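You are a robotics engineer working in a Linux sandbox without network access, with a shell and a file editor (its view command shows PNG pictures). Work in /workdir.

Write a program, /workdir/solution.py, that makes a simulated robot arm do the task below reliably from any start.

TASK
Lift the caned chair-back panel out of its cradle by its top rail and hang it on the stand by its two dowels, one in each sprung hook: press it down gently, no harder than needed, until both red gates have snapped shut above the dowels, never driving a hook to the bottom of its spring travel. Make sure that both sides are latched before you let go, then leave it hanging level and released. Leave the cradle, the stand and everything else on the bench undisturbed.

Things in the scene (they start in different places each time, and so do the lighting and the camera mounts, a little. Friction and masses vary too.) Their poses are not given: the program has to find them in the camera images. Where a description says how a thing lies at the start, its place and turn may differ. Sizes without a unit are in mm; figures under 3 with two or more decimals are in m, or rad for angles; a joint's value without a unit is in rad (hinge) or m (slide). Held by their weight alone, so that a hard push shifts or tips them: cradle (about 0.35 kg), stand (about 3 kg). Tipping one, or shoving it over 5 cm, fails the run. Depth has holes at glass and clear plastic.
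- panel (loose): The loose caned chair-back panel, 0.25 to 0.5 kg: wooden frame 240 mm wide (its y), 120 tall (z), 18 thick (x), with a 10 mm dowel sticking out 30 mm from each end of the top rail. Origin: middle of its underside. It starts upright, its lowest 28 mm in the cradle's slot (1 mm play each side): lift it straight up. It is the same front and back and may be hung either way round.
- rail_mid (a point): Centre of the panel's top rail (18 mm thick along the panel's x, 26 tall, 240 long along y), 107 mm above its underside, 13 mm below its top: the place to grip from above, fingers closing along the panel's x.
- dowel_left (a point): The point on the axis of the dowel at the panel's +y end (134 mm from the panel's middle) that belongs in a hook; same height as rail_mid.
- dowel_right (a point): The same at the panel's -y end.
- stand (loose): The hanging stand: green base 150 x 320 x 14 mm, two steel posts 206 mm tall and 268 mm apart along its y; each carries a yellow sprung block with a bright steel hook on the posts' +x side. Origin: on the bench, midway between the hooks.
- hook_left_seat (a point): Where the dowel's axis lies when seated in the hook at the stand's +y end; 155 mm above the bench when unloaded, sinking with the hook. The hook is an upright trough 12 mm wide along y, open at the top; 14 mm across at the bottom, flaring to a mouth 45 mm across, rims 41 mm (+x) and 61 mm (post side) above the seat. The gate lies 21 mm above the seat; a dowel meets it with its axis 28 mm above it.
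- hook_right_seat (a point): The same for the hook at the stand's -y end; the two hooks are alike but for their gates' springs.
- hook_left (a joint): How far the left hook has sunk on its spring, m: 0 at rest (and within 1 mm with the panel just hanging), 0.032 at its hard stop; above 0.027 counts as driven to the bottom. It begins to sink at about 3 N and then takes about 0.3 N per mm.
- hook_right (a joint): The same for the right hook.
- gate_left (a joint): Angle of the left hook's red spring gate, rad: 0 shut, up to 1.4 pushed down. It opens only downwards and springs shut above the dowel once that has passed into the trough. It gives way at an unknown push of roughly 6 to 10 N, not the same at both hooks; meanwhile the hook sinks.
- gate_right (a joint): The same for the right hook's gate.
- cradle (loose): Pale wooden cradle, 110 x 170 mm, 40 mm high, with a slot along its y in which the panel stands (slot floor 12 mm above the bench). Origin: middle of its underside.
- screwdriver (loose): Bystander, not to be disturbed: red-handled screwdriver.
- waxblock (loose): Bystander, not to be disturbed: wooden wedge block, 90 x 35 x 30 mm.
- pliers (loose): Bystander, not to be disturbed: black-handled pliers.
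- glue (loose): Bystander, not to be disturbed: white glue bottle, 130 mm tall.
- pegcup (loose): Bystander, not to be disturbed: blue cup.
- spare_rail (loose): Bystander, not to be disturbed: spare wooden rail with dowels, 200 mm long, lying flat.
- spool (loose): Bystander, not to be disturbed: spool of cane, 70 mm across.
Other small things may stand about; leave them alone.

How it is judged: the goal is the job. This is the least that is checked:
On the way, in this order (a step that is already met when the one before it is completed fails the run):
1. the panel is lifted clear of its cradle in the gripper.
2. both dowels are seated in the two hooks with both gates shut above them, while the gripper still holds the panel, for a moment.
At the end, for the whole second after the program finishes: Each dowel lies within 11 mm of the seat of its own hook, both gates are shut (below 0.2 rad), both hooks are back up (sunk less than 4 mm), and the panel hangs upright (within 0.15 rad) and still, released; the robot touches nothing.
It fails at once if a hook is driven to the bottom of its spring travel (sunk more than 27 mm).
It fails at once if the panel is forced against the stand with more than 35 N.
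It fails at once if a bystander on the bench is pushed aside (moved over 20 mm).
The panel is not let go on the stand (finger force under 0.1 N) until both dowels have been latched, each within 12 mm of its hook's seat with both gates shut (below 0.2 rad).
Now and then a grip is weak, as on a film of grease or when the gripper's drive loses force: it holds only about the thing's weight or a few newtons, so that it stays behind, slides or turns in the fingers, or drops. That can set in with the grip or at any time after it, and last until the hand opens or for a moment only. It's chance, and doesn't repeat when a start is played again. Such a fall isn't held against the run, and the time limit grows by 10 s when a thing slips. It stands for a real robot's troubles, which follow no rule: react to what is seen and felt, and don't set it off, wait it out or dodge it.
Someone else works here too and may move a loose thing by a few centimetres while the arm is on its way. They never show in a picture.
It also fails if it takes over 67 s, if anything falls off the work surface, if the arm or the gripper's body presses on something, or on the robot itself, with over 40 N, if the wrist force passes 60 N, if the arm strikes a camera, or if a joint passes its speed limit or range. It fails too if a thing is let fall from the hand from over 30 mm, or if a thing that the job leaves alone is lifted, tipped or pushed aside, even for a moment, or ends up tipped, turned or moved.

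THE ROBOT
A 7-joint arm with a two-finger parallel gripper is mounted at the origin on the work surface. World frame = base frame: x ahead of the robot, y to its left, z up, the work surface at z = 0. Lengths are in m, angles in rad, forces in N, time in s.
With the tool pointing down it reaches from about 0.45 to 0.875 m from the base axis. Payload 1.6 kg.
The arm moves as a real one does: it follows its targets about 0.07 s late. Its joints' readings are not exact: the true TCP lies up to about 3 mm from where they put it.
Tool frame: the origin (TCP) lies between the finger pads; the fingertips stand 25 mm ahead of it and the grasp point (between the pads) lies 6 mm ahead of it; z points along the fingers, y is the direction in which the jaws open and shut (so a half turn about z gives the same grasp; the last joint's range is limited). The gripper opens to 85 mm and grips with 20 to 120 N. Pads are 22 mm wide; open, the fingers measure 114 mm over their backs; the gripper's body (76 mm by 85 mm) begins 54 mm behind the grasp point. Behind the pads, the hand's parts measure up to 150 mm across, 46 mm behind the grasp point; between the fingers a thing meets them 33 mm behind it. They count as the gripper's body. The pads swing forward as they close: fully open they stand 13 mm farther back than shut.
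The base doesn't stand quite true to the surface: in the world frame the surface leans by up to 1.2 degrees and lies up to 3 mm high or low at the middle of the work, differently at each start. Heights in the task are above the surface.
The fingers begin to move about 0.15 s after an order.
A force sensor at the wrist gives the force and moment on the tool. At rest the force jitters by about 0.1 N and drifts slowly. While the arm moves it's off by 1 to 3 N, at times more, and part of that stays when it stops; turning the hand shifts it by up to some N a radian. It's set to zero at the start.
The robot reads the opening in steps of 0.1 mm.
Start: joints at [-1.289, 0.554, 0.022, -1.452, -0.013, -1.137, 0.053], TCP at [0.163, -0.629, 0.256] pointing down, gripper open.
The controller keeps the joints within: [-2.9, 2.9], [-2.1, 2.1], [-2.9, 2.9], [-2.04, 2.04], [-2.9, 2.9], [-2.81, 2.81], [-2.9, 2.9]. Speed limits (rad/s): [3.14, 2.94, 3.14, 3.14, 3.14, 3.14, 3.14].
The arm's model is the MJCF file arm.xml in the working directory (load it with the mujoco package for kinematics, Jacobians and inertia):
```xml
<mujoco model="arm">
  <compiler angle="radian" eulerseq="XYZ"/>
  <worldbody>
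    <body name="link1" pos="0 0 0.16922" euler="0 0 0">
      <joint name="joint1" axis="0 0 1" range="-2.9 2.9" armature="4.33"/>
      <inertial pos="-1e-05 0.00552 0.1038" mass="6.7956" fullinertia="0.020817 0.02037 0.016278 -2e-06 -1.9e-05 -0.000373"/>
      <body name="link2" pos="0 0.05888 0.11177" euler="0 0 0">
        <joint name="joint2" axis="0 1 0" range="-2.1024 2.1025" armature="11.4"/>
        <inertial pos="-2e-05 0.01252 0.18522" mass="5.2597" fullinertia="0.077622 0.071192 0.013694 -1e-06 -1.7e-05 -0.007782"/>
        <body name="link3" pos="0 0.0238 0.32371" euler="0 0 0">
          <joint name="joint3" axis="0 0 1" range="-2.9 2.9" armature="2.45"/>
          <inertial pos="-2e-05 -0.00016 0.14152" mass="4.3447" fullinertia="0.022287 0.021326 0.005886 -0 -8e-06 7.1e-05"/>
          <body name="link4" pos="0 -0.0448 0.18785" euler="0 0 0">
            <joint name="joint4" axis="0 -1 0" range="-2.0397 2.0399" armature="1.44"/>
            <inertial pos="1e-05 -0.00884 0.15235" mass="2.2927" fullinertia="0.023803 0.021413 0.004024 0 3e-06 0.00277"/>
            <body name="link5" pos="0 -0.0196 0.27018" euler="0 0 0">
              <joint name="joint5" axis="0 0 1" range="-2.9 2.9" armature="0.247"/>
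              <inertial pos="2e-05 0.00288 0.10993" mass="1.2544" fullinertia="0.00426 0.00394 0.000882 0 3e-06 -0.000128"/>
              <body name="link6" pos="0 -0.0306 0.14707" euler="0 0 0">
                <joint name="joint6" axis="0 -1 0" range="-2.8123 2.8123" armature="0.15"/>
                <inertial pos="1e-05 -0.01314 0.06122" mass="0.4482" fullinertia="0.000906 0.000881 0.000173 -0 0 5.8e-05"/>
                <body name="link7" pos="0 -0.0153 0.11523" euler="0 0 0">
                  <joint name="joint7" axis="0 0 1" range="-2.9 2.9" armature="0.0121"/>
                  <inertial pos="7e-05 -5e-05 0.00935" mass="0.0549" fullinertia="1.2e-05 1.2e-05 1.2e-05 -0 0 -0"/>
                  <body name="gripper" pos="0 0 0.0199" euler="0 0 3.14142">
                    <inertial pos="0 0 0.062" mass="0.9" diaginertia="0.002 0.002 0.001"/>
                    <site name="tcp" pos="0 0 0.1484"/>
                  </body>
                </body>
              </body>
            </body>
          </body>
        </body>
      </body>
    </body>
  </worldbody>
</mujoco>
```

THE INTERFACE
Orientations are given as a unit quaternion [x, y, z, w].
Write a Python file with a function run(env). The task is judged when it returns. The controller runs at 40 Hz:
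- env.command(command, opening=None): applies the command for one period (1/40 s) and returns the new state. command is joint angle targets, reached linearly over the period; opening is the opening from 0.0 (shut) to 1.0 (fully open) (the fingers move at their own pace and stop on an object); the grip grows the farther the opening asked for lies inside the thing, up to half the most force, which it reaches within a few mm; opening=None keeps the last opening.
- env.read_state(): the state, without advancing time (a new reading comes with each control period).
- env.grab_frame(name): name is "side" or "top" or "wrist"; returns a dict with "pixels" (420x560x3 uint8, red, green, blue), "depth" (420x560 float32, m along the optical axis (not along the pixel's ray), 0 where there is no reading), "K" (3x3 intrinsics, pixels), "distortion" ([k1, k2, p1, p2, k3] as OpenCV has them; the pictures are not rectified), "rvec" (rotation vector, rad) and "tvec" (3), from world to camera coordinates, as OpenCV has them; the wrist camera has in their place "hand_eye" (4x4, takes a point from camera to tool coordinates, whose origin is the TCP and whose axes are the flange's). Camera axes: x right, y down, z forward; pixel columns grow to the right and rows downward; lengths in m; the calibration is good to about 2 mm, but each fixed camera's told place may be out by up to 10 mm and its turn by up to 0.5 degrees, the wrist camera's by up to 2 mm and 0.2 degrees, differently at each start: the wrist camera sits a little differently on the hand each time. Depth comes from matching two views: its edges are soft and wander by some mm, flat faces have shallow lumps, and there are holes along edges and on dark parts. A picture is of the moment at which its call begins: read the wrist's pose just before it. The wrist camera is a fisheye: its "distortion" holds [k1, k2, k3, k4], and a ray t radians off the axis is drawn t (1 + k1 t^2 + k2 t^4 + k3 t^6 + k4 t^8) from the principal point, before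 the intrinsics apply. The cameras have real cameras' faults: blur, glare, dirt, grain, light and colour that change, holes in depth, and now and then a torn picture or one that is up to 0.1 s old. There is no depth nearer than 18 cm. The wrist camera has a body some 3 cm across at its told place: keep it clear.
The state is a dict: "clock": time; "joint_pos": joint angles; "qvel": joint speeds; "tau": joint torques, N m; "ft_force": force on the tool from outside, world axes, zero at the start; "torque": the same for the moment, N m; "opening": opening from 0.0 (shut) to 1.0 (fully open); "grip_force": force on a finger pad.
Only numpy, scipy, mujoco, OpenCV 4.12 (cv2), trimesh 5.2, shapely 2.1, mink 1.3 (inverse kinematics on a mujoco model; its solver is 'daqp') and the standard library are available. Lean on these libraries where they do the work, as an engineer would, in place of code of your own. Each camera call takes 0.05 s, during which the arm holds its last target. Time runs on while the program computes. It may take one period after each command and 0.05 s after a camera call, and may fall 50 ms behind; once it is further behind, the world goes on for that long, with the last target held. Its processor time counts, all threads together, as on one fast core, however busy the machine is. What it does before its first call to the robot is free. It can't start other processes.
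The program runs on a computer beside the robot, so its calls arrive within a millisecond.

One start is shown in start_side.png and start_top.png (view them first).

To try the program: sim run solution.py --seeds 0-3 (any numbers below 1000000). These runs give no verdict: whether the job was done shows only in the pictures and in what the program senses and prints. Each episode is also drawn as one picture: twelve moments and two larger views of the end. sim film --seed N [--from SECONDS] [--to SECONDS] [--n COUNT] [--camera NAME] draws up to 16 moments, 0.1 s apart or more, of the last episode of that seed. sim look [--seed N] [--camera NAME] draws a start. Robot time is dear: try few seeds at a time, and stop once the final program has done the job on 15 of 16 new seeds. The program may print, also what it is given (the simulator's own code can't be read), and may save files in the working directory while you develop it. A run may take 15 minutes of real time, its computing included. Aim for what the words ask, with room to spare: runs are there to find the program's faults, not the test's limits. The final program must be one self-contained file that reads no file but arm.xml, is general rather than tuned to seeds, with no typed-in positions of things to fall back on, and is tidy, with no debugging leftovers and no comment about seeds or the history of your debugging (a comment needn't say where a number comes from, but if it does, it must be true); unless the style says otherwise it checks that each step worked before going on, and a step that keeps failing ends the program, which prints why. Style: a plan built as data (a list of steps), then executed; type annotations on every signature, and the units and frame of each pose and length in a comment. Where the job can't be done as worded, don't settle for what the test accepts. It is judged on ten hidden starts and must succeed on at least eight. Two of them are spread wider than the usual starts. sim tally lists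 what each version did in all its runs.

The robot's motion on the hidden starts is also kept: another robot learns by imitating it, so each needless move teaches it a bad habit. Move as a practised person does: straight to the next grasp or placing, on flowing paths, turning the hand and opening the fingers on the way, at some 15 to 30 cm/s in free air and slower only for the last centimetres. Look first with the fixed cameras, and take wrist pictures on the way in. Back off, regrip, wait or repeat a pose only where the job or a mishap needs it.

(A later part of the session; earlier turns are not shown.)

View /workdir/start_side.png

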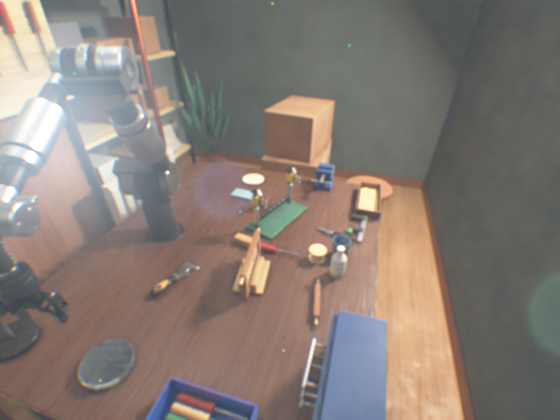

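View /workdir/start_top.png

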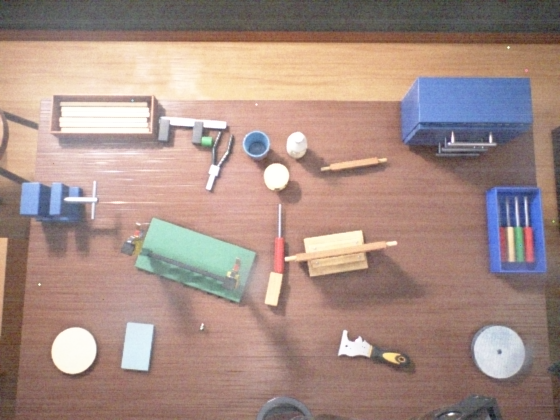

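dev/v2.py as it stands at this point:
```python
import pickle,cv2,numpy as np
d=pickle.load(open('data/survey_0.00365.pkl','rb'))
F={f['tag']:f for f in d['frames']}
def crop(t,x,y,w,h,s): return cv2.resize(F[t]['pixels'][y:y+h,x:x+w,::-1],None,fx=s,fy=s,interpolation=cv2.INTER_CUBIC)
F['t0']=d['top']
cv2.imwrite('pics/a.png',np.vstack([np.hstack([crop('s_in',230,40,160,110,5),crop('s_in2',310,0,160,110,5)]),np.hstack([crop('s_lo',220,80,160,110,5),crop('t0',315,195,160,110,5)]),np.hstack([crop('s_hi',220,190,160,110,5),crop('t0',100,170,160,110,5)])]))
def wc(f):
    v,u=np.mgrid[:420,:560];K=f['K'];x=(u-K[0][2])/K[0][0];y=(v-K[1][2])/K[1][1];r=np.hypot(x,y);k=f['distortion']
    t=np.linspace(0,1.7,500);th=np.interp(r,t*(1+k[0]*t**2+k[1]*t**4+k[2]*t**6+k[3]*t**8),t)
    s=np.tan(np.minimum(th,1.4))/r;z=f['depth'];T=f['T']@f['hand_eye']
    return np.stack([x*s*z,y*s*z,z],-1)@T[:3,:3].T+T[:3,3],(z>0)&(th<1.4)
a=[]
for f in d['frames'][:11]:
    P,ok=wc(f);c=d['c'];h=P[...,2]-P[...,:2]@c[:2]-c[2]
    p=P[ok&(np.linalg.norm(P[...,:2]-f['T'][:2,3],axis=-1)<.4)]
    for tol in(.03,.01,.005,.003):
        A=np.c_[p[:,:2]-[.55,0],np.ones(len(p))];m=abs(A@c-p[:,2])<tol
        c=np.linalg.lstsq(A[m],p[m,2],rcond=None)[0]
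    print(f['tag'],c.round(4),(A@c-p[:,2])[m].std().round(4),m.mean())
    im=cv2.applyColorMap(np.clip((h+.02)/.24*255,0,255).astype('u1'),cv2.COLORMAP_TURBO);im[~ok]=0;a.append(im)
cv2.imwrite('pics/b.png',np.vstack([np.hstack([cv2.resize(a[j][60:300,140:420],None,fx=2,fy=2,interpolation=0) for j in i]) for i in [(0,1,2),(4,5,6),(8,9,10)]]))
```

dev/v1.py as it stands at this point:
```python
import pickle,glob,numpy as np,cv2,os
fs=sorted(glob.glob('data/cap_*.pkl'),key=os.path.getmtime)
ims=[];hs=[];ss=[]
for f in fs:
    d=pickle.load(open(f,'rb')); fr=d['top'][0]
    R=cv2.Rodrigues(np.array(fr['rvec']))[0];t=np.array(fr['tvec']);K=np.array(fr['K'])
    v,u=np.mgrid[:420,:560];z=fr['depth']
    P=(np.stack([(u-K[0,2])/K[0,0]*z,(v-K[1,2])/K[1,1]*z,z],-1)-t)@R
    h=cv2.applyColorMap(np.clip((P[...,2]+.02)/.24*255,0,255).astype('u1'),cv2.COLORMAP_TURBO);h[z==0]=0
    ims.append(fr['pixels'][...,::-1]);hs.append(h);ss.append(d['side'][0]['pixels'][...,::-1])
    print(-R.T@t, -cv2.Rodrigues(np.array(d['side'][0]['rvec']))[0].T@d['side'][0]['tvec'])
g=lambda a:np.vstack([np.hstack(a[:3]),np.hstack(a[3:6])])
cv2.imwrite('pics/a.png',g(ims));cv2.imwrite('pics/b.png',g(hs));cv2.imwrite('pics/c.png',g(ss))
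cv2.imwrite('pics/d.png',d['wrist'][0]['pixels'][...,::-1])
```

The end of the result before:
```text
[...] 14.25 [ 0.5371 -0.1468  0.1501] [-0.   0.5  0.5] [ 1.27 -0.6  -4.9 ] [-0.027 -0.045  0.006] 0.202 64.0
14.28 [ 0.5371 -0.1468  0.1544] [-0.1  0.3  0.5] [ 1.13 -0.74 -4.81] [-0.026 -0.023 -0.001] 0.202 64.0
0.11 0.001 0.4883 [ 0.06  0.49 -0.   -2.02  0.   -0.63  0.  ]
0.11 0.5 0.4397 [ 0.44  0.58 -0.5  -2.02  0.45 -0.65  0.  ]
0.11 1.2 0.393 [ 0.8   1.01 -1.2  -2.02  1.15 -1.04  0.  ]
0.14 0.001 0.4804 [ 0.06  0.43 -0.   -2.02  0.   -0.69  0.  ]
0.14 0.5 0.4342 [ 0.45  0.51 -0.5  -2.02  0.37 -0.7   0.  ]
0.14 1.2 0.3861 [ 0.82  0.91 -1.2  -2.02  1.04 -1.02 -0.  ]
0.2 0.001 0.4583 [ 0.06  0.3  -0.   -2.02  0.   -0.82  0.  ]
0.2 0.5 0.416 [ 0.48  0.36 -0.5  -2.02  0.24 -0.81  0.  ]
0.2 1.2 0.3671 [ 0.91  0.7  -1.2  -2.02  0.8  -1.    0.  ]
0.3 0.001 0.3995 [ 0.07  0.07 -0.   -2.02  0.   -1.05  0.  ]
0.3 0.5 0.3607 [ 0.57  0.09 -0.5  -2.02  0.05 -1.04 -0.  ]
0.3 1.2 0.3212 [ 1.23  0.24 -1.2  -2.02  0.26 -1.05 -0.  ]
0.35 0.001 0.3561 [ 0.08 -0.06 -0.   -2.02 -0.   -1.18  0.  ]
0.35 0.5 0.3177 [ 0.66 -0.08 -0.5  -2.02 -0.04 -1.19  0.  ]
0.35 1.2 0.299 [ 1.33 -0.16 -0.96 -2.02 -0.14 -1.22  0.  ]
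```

```bash
cd /workdir; cat > dev/p1.py <<'E'
"""Lift the chair-back panel out of its cradle and latch it into the stand's two hooks.

Units are m, rad, s and N throughout. A Pose is a 4x4 matrix that takes points from a
thing's own frame to the world (robot base) frame, unless its comment names another.
The job is the list PLAN at the end of the file, which run() executes.
"""
from collections import deque
from dataclasses import dataclass
from typing import Any, Callable, Optional

import cv2
import mink
import mujoco
import numpy as np
from scipy.spatial.transform import Rotation

Array = np.ndarray
Pose = np.ndarray

# Panel, m in the panel frame.
PANEL_TOP = 0.120
RAIL_Z = 0.107
RAIL_HALF_X, RAIL_HALF_Y = 0.009, 0.120
DOWEL_RADIUS, DOWEL_TIP_Y = 0.005, 0.150

# Stand, m in the stand frame. BASE_X and HEAD_X were measured in camera pictures.
BASE_X = (-0.095, 0.055)
BASE_HALF_Y, BASE_TOP = 0.160, 0.014
HEAD_X = -0.028  # middle of a post, its block and its hook, seen from above
HOOK_Y = 0.134
SEAT_Z = 0.155
GATE_Z = SEAT_Z + 0.028  # a dowel's axis as it meets the gate
STAND_TOP = SEAT_Z + 0.061

# Robot.
PERIOD = 0.025  # s
SENSOR_Z = -0.1484  # m, tool frame: the point about which moments are read
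FULL_OPENING = 0.085  # m between the pads


class StepFailed(Exception):
    """A step's check showed that it did not work."""


# ---------------------------------------------------------------- geometry

def pose(shift: Any = (0, 0, 0), turn: Any = (0, 0, 0)) -> Pose:
    """Pose from a translation (m) and a rotation vector (rad), both in the parent frame."""
    result = np.eye(4)
    result[:3, :3] = Rotation.from_rotvec(turn).as_matrix()
    result[:3, 3] = shift
    return result


def apply(frame: Pose, points: Array) -> Array:
    """Points (m) given in `frame`, expressed in its parent frame."""
    return points @ frame[:3, :3].T + frame[:3, 3]


def offset(start: Pose, end: Pose) -> Array:
    """Translation (m) and rotation vector (rad) that lead to `end`, in the frame `start`."""
    step = np.linalg.inv(start) @ end
    return np.r_[step[:3, 3], Rotation.from_matrix(step[:3, :3]).as_rotvec()]


def moved(start: Pose, step: Array) -> Pose:
    """The inverse of offset(): `start` moved by `step` (m, rad) in its own frame."""
    return start @ pose(step[:3], step[3:])


def gap(first: Pose, second: Pose) -> float:
    """How far two poses differ (m), a turn counting as the arc it gives at a hook."""
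    step = offset(first, second)
    return float(np.linalg.norm(step[:3]) + HOOK_Y * np.linalg.norm(step[3:]))


def facing(frame: Pose, reference: Pose) -> Pose:
    """`frame`, or its half turn about z, whichever has its x nearer to the reference's."""
    return frame if frame[:3, 0] @ reference[:3, 0] > 0 else frame @ pose(turn=(0, 0, np.pi))


# -------------------------------------------------------------- perception

@dataclass(frozen=True)
class Blind:
    """A rectangle that blocks the wrist camera's view; m, tool frame."""
    z: float
    max_x: float
    half_y: float


HAND_BLIND = Blind(z=0.025, max_x=0.016, half_y=0.100)
PANEL_BLIND = Blind(z=-0.010, max_x=0.156, half_y=0.014)


class View:
    """One picture with the camera's pose; `tool` is the TCP pose as it was taken."""

    def __init__(self, frame: dict, tool: Pose) -> None:
        self.pixels, self.depth = frame["pixels"], frame["depth"]
        self.matrix = np.array(frame["K"], float)
        self.distortion = np.array(frame["distortion"], float)
        self.tool = tool
        self.fisheye = "hand_eye" in frame
        self.camera = (tool @ np.array(frame["hand_eye"]) if self.fisheye
                       else np.linalg.inv(pose(frame["tvec"], frame["rvec"])))

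    def cloud(self, stride: int) -> Array:
        """World points (m) of every stride-th pixel that has a depth."""
        rows, columns = (stride * index for index in np.nonzero(self.depth[::stride, ::stride]))
        undistort = cv2.fisheye.undistortPoints if self.fisheye else cv2.undistortPoints
        if not len(rows):
            return np.empty((0, 3))
        rays = undistort(np.c_[columns, rows][:, None].astype(float), self.matrix, self.distortion)[:, 0]
        points = np.c_[rays, np.ones(len(rays))] * self.depth[rows, columns, None]
        return apply(self.camera, points[np.abs(rays).max(axis=1) < 2.0])

    def project(self, points: Array) -> Array:
        """Wrist-picture pixels of world points (m)."""
        local = apply(np.linalg.inv(self.camera), points.reshape(-1, 3))
        rays = local[:, None, :2] / np.maximum(local[:, None, 2:], 1e-3)
        pixels = cv2.fisheye.distortPoints(rays, self.matrix, self.distortion)
        return pixels.reshape(*points.shape[:-1], 2)

    def sample(self, pixels: Array) -> Array:
        """Colours at a two-dimensional array of pixel positions."""
        return cv2.remap(self.pixels, pixels.astype(np.float32), None, cv2.INTER_LINEAR,
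                         borderMode=cv2.BORDER_REPLICATE).astype(np.float32)

    def sees(self, points: Array, blinds: tuple[Blind, ...]) -> Array:
        """Which world points (m) the wrist camera sees past the blinds."""
        to_tool = np.linalg.inv(self.tool)
        eye = apply(to_tool, self.camera[:3, 3])
        rays = apply(to_tool, points) - eye
        visible = np.ones(points.shape[:-1], bool)
        for blind in blinds:
            hit = eye + rays * (blind.z - eye[2]) / rays[..., 2:]
            visible &= (hit[..., 0] > blind.max_x) | (np.abs(hit[..., 1]) > blind.half_y)
        return visible


def fit_bench(points: Array) -> Optional[Pose]:
    """The bench's frame from world points (m): the world frame, raised and tilted onto it."""
    design = np.c_[points[:, :2], np.ones(len(points))]
    plane = np.zeros(3)
    for tolerance in (0.035, 0.015, 0.008, 0.005, 0.004):  # m
        near = np.abs(design @ plane - points[:, 2]) < tolerance
        if near.sum() < 200:
            return None
        plane = np.linalg.lstsq(design[near], points[near, 2], rcond=None)[0]
    return pose((0, 0, plane[2]), (plane[1], -plane[0], 0))


def tall_things(points: Array) -> list[Array]:
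    """Points (m, bench frame) that stand over 85 mm high, grouped by the thing they lie on."""
    cell, reach = 0.005, 1.2  # m
    points = points[(points[:, 2] > 0.085) & (points[:, 2] < 0.25)
                    & (np.abs(points[:, :2]).max(axis=1) < reach)]
    cells = tuple(((points[:, :2] + reach) / cell).astype(int).T)
    grid = np.zeros((round(2 * reach / cell) + 1,) * 2, np.uint8)
    grid[cells] = 1
    labels = cv2.connectedComponents(cv2.dilate(grid, np.ones((2, 2))))[1][cells]
    return [points[labels == label] for label in np.flatnonzero(np.bincount(labels) >= 30)]


def lying_along(middle: Array, along: Array) -> Pose:
    """Upright pose at `middle` (m) with its y along `along`; all in the bench frame."""
    return pose((*middle, 0), (0, 0, np.arctan2(-along[0], along[1])))


def find_panel(points: Array, bench: Pose) -> Optional[Pose]:
    """The upright panel among world points (m): a thin ridge of its height and length."""
    for thing in tall_things(apply(np.linalg.inv(bench), points)):
        ridge = thing[np.abs(thing[:, 2] - PANEL_TOP + 0.005) < 0.015, :2]
        if len(ridge) < max(30, 0.3 * len(thing)):
            continue
        along, middle = cv2.fitLine(ridge * 1000, cv2.DIST_HUBER, 0, 0.01, 0.01).reshape(2, 2)
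        ridge = ridge - middle / 1000
        on_line = np.abs(ridge @ (along[1], -along[0])) < 2 * RAIL_HALF_X
        if on_line.mean() < 0.7:
            continue
        ends = np.percentile(ridge[on_line] @ along, (1, 99))
        if 0.21 < np.ptp(ends) < 0.32:
            return bench @ lying_along(middle / 1000 + along * ends.mean(), along)
    return None


def find_stand(points: Array, bench: Pose) -> Optional[Pose]:
    """The stand among world points (m): two posts, with most of the base on the hooks' side."""
    points = apply(np.linalg.inv(bench), points)
    heads = [thing[thing[:, 2] > SEAT_Z] for thing in tall_things(points)]
    heads = [head for head in heads if len(head) >= 20 and np.ptp(head[:, :2], axis=0).max() < 0.12]
    for index, first in enumerate(heads):
        for second in heads[:index]:
            ends = np.array([first[:, :2].mean(axis=0), second[:, :2].mean(axis=0)])
            if abs(np.linalg.norm(ends[0] - ends[1]) - 2 * HOOK_Y) > 0.02:
                continue
            middle = lying_along(ends.mean(axis=0), ends[0] - ends[1])
            x, y, z = apply(np.linalg.inv(middle), np.vstack([first, second])).T
            if np.cov(x, z)[0, 1] > 0:  # the hooks lie lower than the posts' tops
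                middle = middle @ pose(turn=(0, 0, np.pi))
            return bench @ middle @ pose((-HEAD_X, 0, 0))
    return None


def colour_edges(colours: Array) -> Array:
    """Strength of the colour change along each row of RGB samples; 1 is a faint edge."""
    return np.linalg.norm(np.gradient(np.log(colours + 30), axis=1), axis=-1) / 0.015


def green_edges(colours: Array) -> Array:
    """How fast green gives way to brown along each row of RGB samples; 1 is a faint edge."""
    greenness = np.log((colours[..., 1] + 10) / (colours[..., 0] + 10))
    return np.maximum(-np.gradient(greenness, axis=1), 0) / 0.015


@dataclass(frozen=True)
class Outline:
    """The edges by which a thing is found in wrist pictures; m, in the thing's frame."""
    edges: tuple[tuple[Array, Array], ...]  # points along an edge, and its outward normal
    height: float  # of its main face
    strength: Callable[[Array], Array]
    blinds: tuple[Blind, ...]


def edge(start: tuple, end: tuple, z: float, count: int) -> tuple[Array, Array]:
    """Points and outward normal of a level edge (m, thing's frame) that runs anticlockwise."""
    points = np.linspace((*start, z), (*end, z), count + 2)[1:-1]
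    normal = np.cross(points[-1] - points[0], (0, 0, 1))
    return points, normal / np.linalg.norm(normal)


def rectangle(xs: tuple, ys: tuple, z: float, counts: tuple) -> tuple[tuple[Array, Array], ...]:
    """The -y, +x, -x and +y edges of a level rectangle (m, thing's frame)."""
    (x0, x1), (y0, y1) = xs, ys
    return (edge((x0, y0), (x1, y0), z, counts[0]), edge((x1, y0), (x1, y1), z, counts[1]),
            edge((x0, y1), (x0, y0), z, counts[1]), edge((x1, y1), (x0, y1), z, counts[0]))


PANEL_OUTLINE = Outline(
    rectangle((-RAIL_HALF_X, RAIL_HALF_X), (-RAIL_HALF_Y, RAIL_HALF_Y), PANEL_TOP, (8, 36))
    + rectangle((-DOWEL_RADIUS, DOWEL_RADIUS), (RAIL_HALF_Y + 0.005, DOWEL_TIP_Y), RAIL_Z, (4, 5))[1:]
    + rectangle((-DOWEL_RADIUS, DOWEL_RADIUS), (-DOWEL_TIP_Y, -RAIL_HALF_Y - 0.005), RAIL_Z, (4, 5))[:3],
    PANEL_TOP, colour_edges, (HAND_BLIND,))
STAND_OUTLINE = Outline(rectangle(BASE_X, (-BASE_HALF_Y, BASE_HALF_Y), BASE_TOP, (30, 40)),
                        BASE_TOP, green_edges, (HAND_BLIND, PANEL_BLIND))


def search_outline(view: View, outline: Outline, guess: Pose) -> Pose:
    """The best match within 6 cm and 0.25 rad of `guess`, in a plan view of the main face."""
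    cell, reach = 0.002, 30  # m; cells
    corners = np.vstack([points for points, _ in outline.edges])
    half = (np.abs(corners[:, :2]).max(axis=0) / cell).astype(int) + reach + 2
    y, x = np.mgrid[-half[1]:half[1] + 1, -half[0]:half[0] + 1] * cell
    world = apply(guess, np.dstack([x, y, np.full_like(x, outline.height)]))
    plan = cv2.GaussianBlur(view.sample(view.project(world)), (3, 3), 0.6)
    visible = view.sees(world, outline.blinds)
    maps = []  # edge evidence for outward normals +x, +y, -x, -y
    for quarter in range(4):
        strength = np.rot90(outline.strength(np.rot90(plan, quarter)), -quarter)
        maps.append(np.where(visible, strength / (strength + 3), 0.2).astype(np.float32))
    evidence = cv2.merge(maps)
    taps = [(round(np.arctan2(normal[1], normal[0]) / (np.pi / 2)) % 4, column, row)
            for points, normal in outline.edges
            for column, row in (np.rint(points[::2, :2] / cell).astype(int) + half - reach).tolist()]
    matches = []
    for yaw in np.linspace(-0.25, 0.25, 25):
        warp = cv2.getRotationMatrix2D(half.astype(float), np.degrees(yaw), 1)
        turned = cv2.split(cv2.warpAffine(evidence, warp, x.shape[::-1]))
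        votes = sum(turned[quarter][row:row + 2 * reach + 1, column:column + 2 * reach + 1]
                    for quarter, column, row in taps)
        _, score, _, place = cv2.minMaxLoc(votes)
        matches.append((score, yaw, place))
    _, yaw, place = max(matches)
    return guess @ pose(turn=(0, 0, yaw)) @ pose((*((np.array(place) - reach) * cell), 0))


# How far a fit may move a pose along and about the thing's own x, y, z (m, rad).
ON_BENCH = np.array([0.02, 0.02, 1e-6, 1e-6, 1e-6, 0.2])
IN_FINGERS = np.array([0.002, 0.02, 0.02, 0.2, 1e-6, 0.01])


def fit_outline(view: View, outline: Outline, guess: Pose, freedom: Array) -> tuple[Pose, float]:
    """Pull the outline onto the picture's nearest edges.

    Returns the pose and the share of visible points that lie on an edge, counted on the
    sides or on the ends, whichever is worse.
    """
    points = np.vstack([points for points, _ in outline.edges])
    normals = np.vstack([np.tile(normal, (len(points), 1)) for points, normal in outline.edges])
    visible = view.sees(apply(guess, points), outline.blinds)
    points, normals = points[visible], normals[visible]
    on_end = np.abs(normals[:, 1]) > 0.5
    if on_end.sum() < 6 or (~on_end).sum() < 25:
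        return guess, 0.0
    found, nudge = guess, 1e-4  # m or rad
    for reach in (5.0, 3.5, 2.5):  # pixels
        pixels = view.project(apply(found, points))
        along = view.project(apply(found, points + nudge * np.cross((0, 0, 1), normals))) - pixels
        outward = along[:, ::-1] * (-1, 1) / np.linalg.norm(along, axis=1, keepdims=True)
        steps = np.arange(-reach, reach + 0.1, 0.5)
        colours = view.sample(pixels[:, None] + steps[:, None] * outward[:, None])
        strength = outline.strength(cv2.GaussianBlur(colours, (5, 1), 1.0))
        peak = strength[:, 1:-1].argmax(axis=1) + 1
        before, at, after = (strength[np.arange(len(peak)), peak + side] for side in (-1, 0, 1))
        miss = steps[peak] + 0.25 * np.clip((after - before) / np.maximum(2 * at - before - after, 1e-6), -1, 1)
        slopes = np.column_stack([
            ((view.project(apply(moved(found, nudge * axis), points)) - pixels) * outward).sum(axis=1) / nudge
            for axis in np.eye(6)])
        step, so_far = np.zeros(6), offset(guess, found)
        for scale in (reach, reach / 2, 0.7, 0.5):  # pixels
            weight = np.minimum(at, 2) / (1 + ((miss - slopes @ step) / scale) ** 2)
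            step = np.linalg.lstsq(np.vstack([slopes * weight[:, None], np.diag(1 / freedom)]),
                                   np.r_[miss * weight, -so_far / freedom], rcond=None)[0]
        found = moved(found, step)
    matched = (np.abs(miss - slopes @ step) < 1.0) & (at > 0.7)
    return found, float(min(matched[on_end].mean(), matched[~on_end].mean()))
E
cat > dev/vis.py <<'E'
def draw(view,outline,T,text='',box=(180,40,200,260),s=2):
    x,y,w,h=box
    im=cv2.resize(view.pixels[y:y+h,x:x+w,::-1],None,fx=s,fy=s,interpolation=cv2.INTER_CUBIC)
    P=apply(T,np.vstack([p for p,_ in outline.edges]));ok=view.sees(P,outline.blinds)
    for (u,v),o in zip(view.project(P),ok): cv2.circle(im,(int((u-x+.5)*s),int((v-y+.5)*s)),1 if o else 0,(255,0,0) if o else (0,0,255),-1)
    cv2.rectangle(im,(0,0),(w*s,18),(0,0,0),-1);cv2.putText(im,text,(2,13),0,.45,(255,255,255),1);return im
def grid(a,n):
    a=a+[a[0]*0]*(-len(a)%n);return np.vstack([np.hstack(a[i:i+n]) for i in range(0,len(a),n)])
def xyz(T): return None if T is None else (offset(np.eye(4),T)*1e3).round(1)
np.set_printoptions(precision=3,suppress=True,linewidth=190)
E
cat > dev/t1.py <<'E'
exec(open('dev/p1.py').read());exec(open('dev/vis.py').read())
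import pickle,glob,time
cv2.setNumThreads(1)
for f in glob.glob('data/cap*'):
    t=time.time();v=View(pickle.load(open(f,'rb'))['top'][0],np.eye(4));P=v.cloud(1);b=fit_bench(P[::23]);print(xyz(find_panel(P,b)),xyz(find_stand(P,b)),time.time()-t)
d=pickle.load(open('data/survey_0.00365.pkl','rb'))
P=View(d['top'],np.eye(4)).cloud(1);b=fit_bench(P[::23]);pan=find_panel(P,b);st=find_stand(P,b)
a=[]
for f in d['frames'][:11]:
    v=View(f,f['T']);t=time.time();P=v.cloud(2);bb=fit_bench(P[::5]);dp=find_panel(P,bb);t1=time.time()
    o,g=(PANEL_OUTLINE,pan) if f['tag'][0]=='p' else (STAND_OUTLINE,st)
    if f['tag']=='p_up': g=pose((0,0,.247))@g
    s=search_outline(v,o,g@pose((.02,-.03,0),(0,0,.1)));t2=time.time();T,q=fit_outline(v,o,s,ON_BENCH);t3=time.time()
    print(f['tag'],xyz(T),round(q,2),'search err %.1f'%(gap(s,T)*1e3),xyz(dp),np.diff([t,t1,t2,t3]))
    if f['tag'][0]=='p': print('    6dof',offset(T,fit_outline(v,o,T,IN_FINGERS)[0])*1e3)
    a.append(draw(v,o,T,f['tag']))
cv2.imwrite('pics/a.png',grid(a,4))
E
OMP_NUM_THREADS=1 python dev/t1.py
```

View /workdir/pics/a.png

```text
[ 447.   165.6   -3.8   17.3    1.9 -119.3] [ 612.8 -196.5  -10.2   17.     4.2 -386.1] 0.10057497024536133
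[ 533.1 -137.2    1.6   12.7    1.8 -179.3] [595.9 281.1   7.   12.9  -0.6 202.4] 0.0880594253540039
[  379.    319.6     9.7   -25.5    13.7 -2873.4] [ 547.9 -256.     2.5    8.1   18.3  112. ] 0.08952617645263672
[  473.8   255.5    -1.5    27.4    -1.6 -3033.3] [ 491.6 -288.1   -1.2   -1.6  -18.   165. ] 0.08061575889587402
[ 465.8  163.8   -5.4   -4.2   14.6 -173.2] [ 467.7 -334.6   -4.    -2.    15.   122.7] 0.08243441581726074
[ 479.2 -315.2    4.2   15.8   -5.6 -237.3] [ 493.2  250.    12.8   15.6   -6.  -180.7] 0.0819239616394043
s_hi [597.2 284.6   7.   12.9  -0.7 218.2] 1.0 search err 1.7 None [0.006 0.023 0.003]
s_lo [596.9 285.2   7.   12.9  -0.7 208.4] 0.89 search err 1.8 None [0.004 0.019 0.003]
s_in [596.9 284.2   7.   12.9  -0.7 207.6] 0.53 search err 2.7 None [0.003 0.019 0.003]
s_in2 [596.2 285.7   7.   12.9  -0.7 208.3] 0.53 search err 2.4 None [0.003 0.019 0.003]
p_hi [ 551.6 -220.6    0.5   12.8    1.8 -176.2] 0.5 search err 2.4 None [0.004 0.012 0.003]
    6dof [  0.145  -4.048  -4.367 -97.47   -0.029 -12.704]
p_lo [ 532.5 -139.9    1.6   12.7    2.  -199.5] 0.4 search err 9.2 None [0.004 0.012 0.003]
    6dof [  0.187   1.08   25.43  -39.577   0.001  18.055]
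p_at [ 525.9 -141.2    1.6   12.8    1.6 -150.7] 0.67 search err 3.0 None [0.003 0.012 0.002]
    6dof [   0.311  -12.785   -0.759 -140.55     0.271    7.928]
p_grip [ 538.3 -145.1    1.5   12.7    1.9 -185.7] 0.5 search err 6.3 None [0.003 0.012 0.003]
    6dof [ -0.594  -1.593  11.5   -71.166  -0.009   7.102]
p_up [ 584.  -204.6  247.7   12.9   -0.4  161.6] 0.33 search err 5.6 None [0.004 0.012 0.003]
    6dof [ 1.982  0.326  0.437 31.43   0.078  4.254]
h_far [597.2 285.4   7.   12.9  -0.7 212.6] 0.55 search err 2.8 None [0.003 0.019 0.003]
h_hi [597.1 284.9   7.   12.9  -0.7 215.3] 0.83 search err 2.3 None [0.004 0.018 0.003]
```

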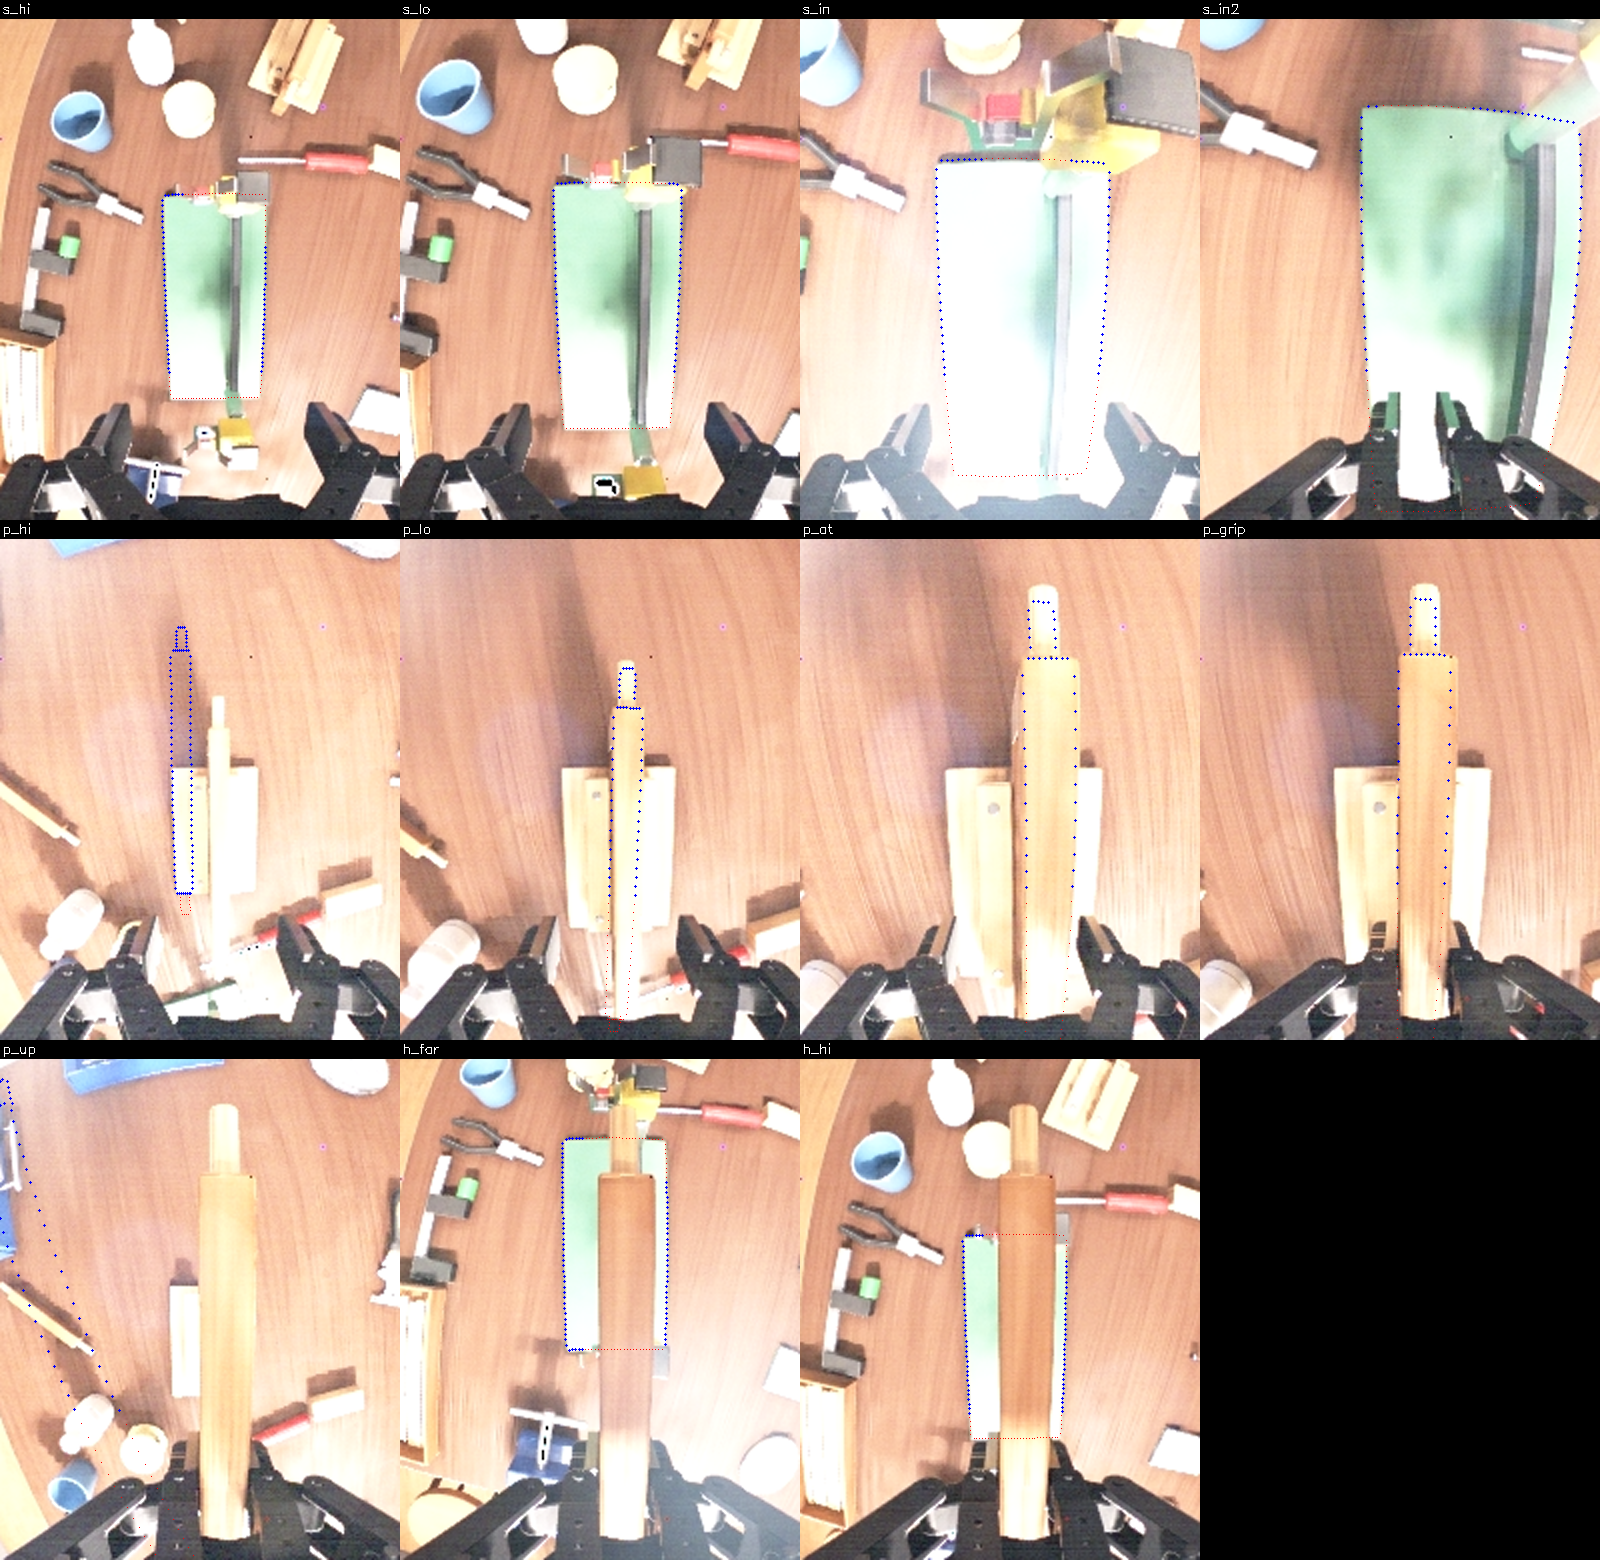

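```bash
cd /workdir; cat > dev/t2.py <<'E'
exec(open('dev/p1.py').read());exec(open('dev/vis.py').read())
import pickle
d=pickle.load(open('data/survey_0.00365.pkl','rb'))
F={f['tag']:View(f,f['T']) for f in d['frames']}
b=fit_bench(F['p_lo'].cloud(4));g=b@pose((.531,-.141,0),(0,0,-.165))
for k in('p_hi','p_lo'):
    P=apply(np.linalg.inv(g),F[k].cloud(1));m=(abs(P[:,0])<.03)&(abs(P[:,1])<.2)&(P[:,2]>.1)
    print(k,m.sum(),np.percentile(P[m],[1,50,99],axis=0).T.ravel()*1e3, xyz(find_panel(F[k].cloud(1),b)))
    for y in np.arange(-.15,.15,.03):
        q=P[m&(P[:,1]>y)&(P[:,1]<y+.03)]
        if len(q):print('  ',round(y,2),np.percentile(q[:,0],[2,50,98])*1e3,np.median(q[:,2])*1e3)
a=[]
for z in(.112,.12):
  for k in('p_hi','p_lo','p_at'):
    y,x=np.mgrid[-.17:.17:.00025,-.03:.03:.00025]
    im=F[k].sample(F[k].project(apply(g,np.dstack([x,y,0*x+z]))))[...,::-1].astype('u1');im[::40,::3]=0;im[::3,::40]=0;a.append(im)
cv2.imwrite('pics/a.png',np.hstack(a))
E
python dev/t2.py
```

View /workdir/pics/a.png

```text
p_hi 972 [ -10.944   -0.099    8.259 -143.387  -40.376   79.996  112.217  131.903  133.796] None
   -0.15 [-6.017  0.175  4.051] 123.04385160924483
   -0.12 [-11.083  -0.622   8.249] 131.5857550870237
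   -0.09 [-10.427  -0.4     8.386] 132.14290941132901
   -0.06 [-10.585  -1.92    7.218] 132.2472098341804
   -0.03 [-10.263  -0.939   7.535] 132.18598432848304
   0.0 [-8.046  0.046  7.823] 131.9641353400804
   0.03 [-11.133   0.068   8.061] 131.8182019083526
   0.06 [-6.199  4.147  8.098] 131.25241981251563
   0.09 [8.096 8.096 8.096] 118.71711566596117
p_lo 1175 [-10.662  -0.361   7.525 -67.547 -15.479  55.712 122.834 132.516 134.2  ] None
   -0.09 [-10.118   0.072   8.059] 132.4743980861674
   -0.06 [-10.534  -1.051   7.332] 132.5243047723574
   -0.03 [-10.251  -0.222   7.474] 132.3389268607055
   0.0 [-10.203  -0.629   7.518] 132.5751575082218
   0.03 [-7.704  1.178  7.511] 132.62977716046504
   0.06 [6.086 6.777 7.469] 132.65698327785674
```

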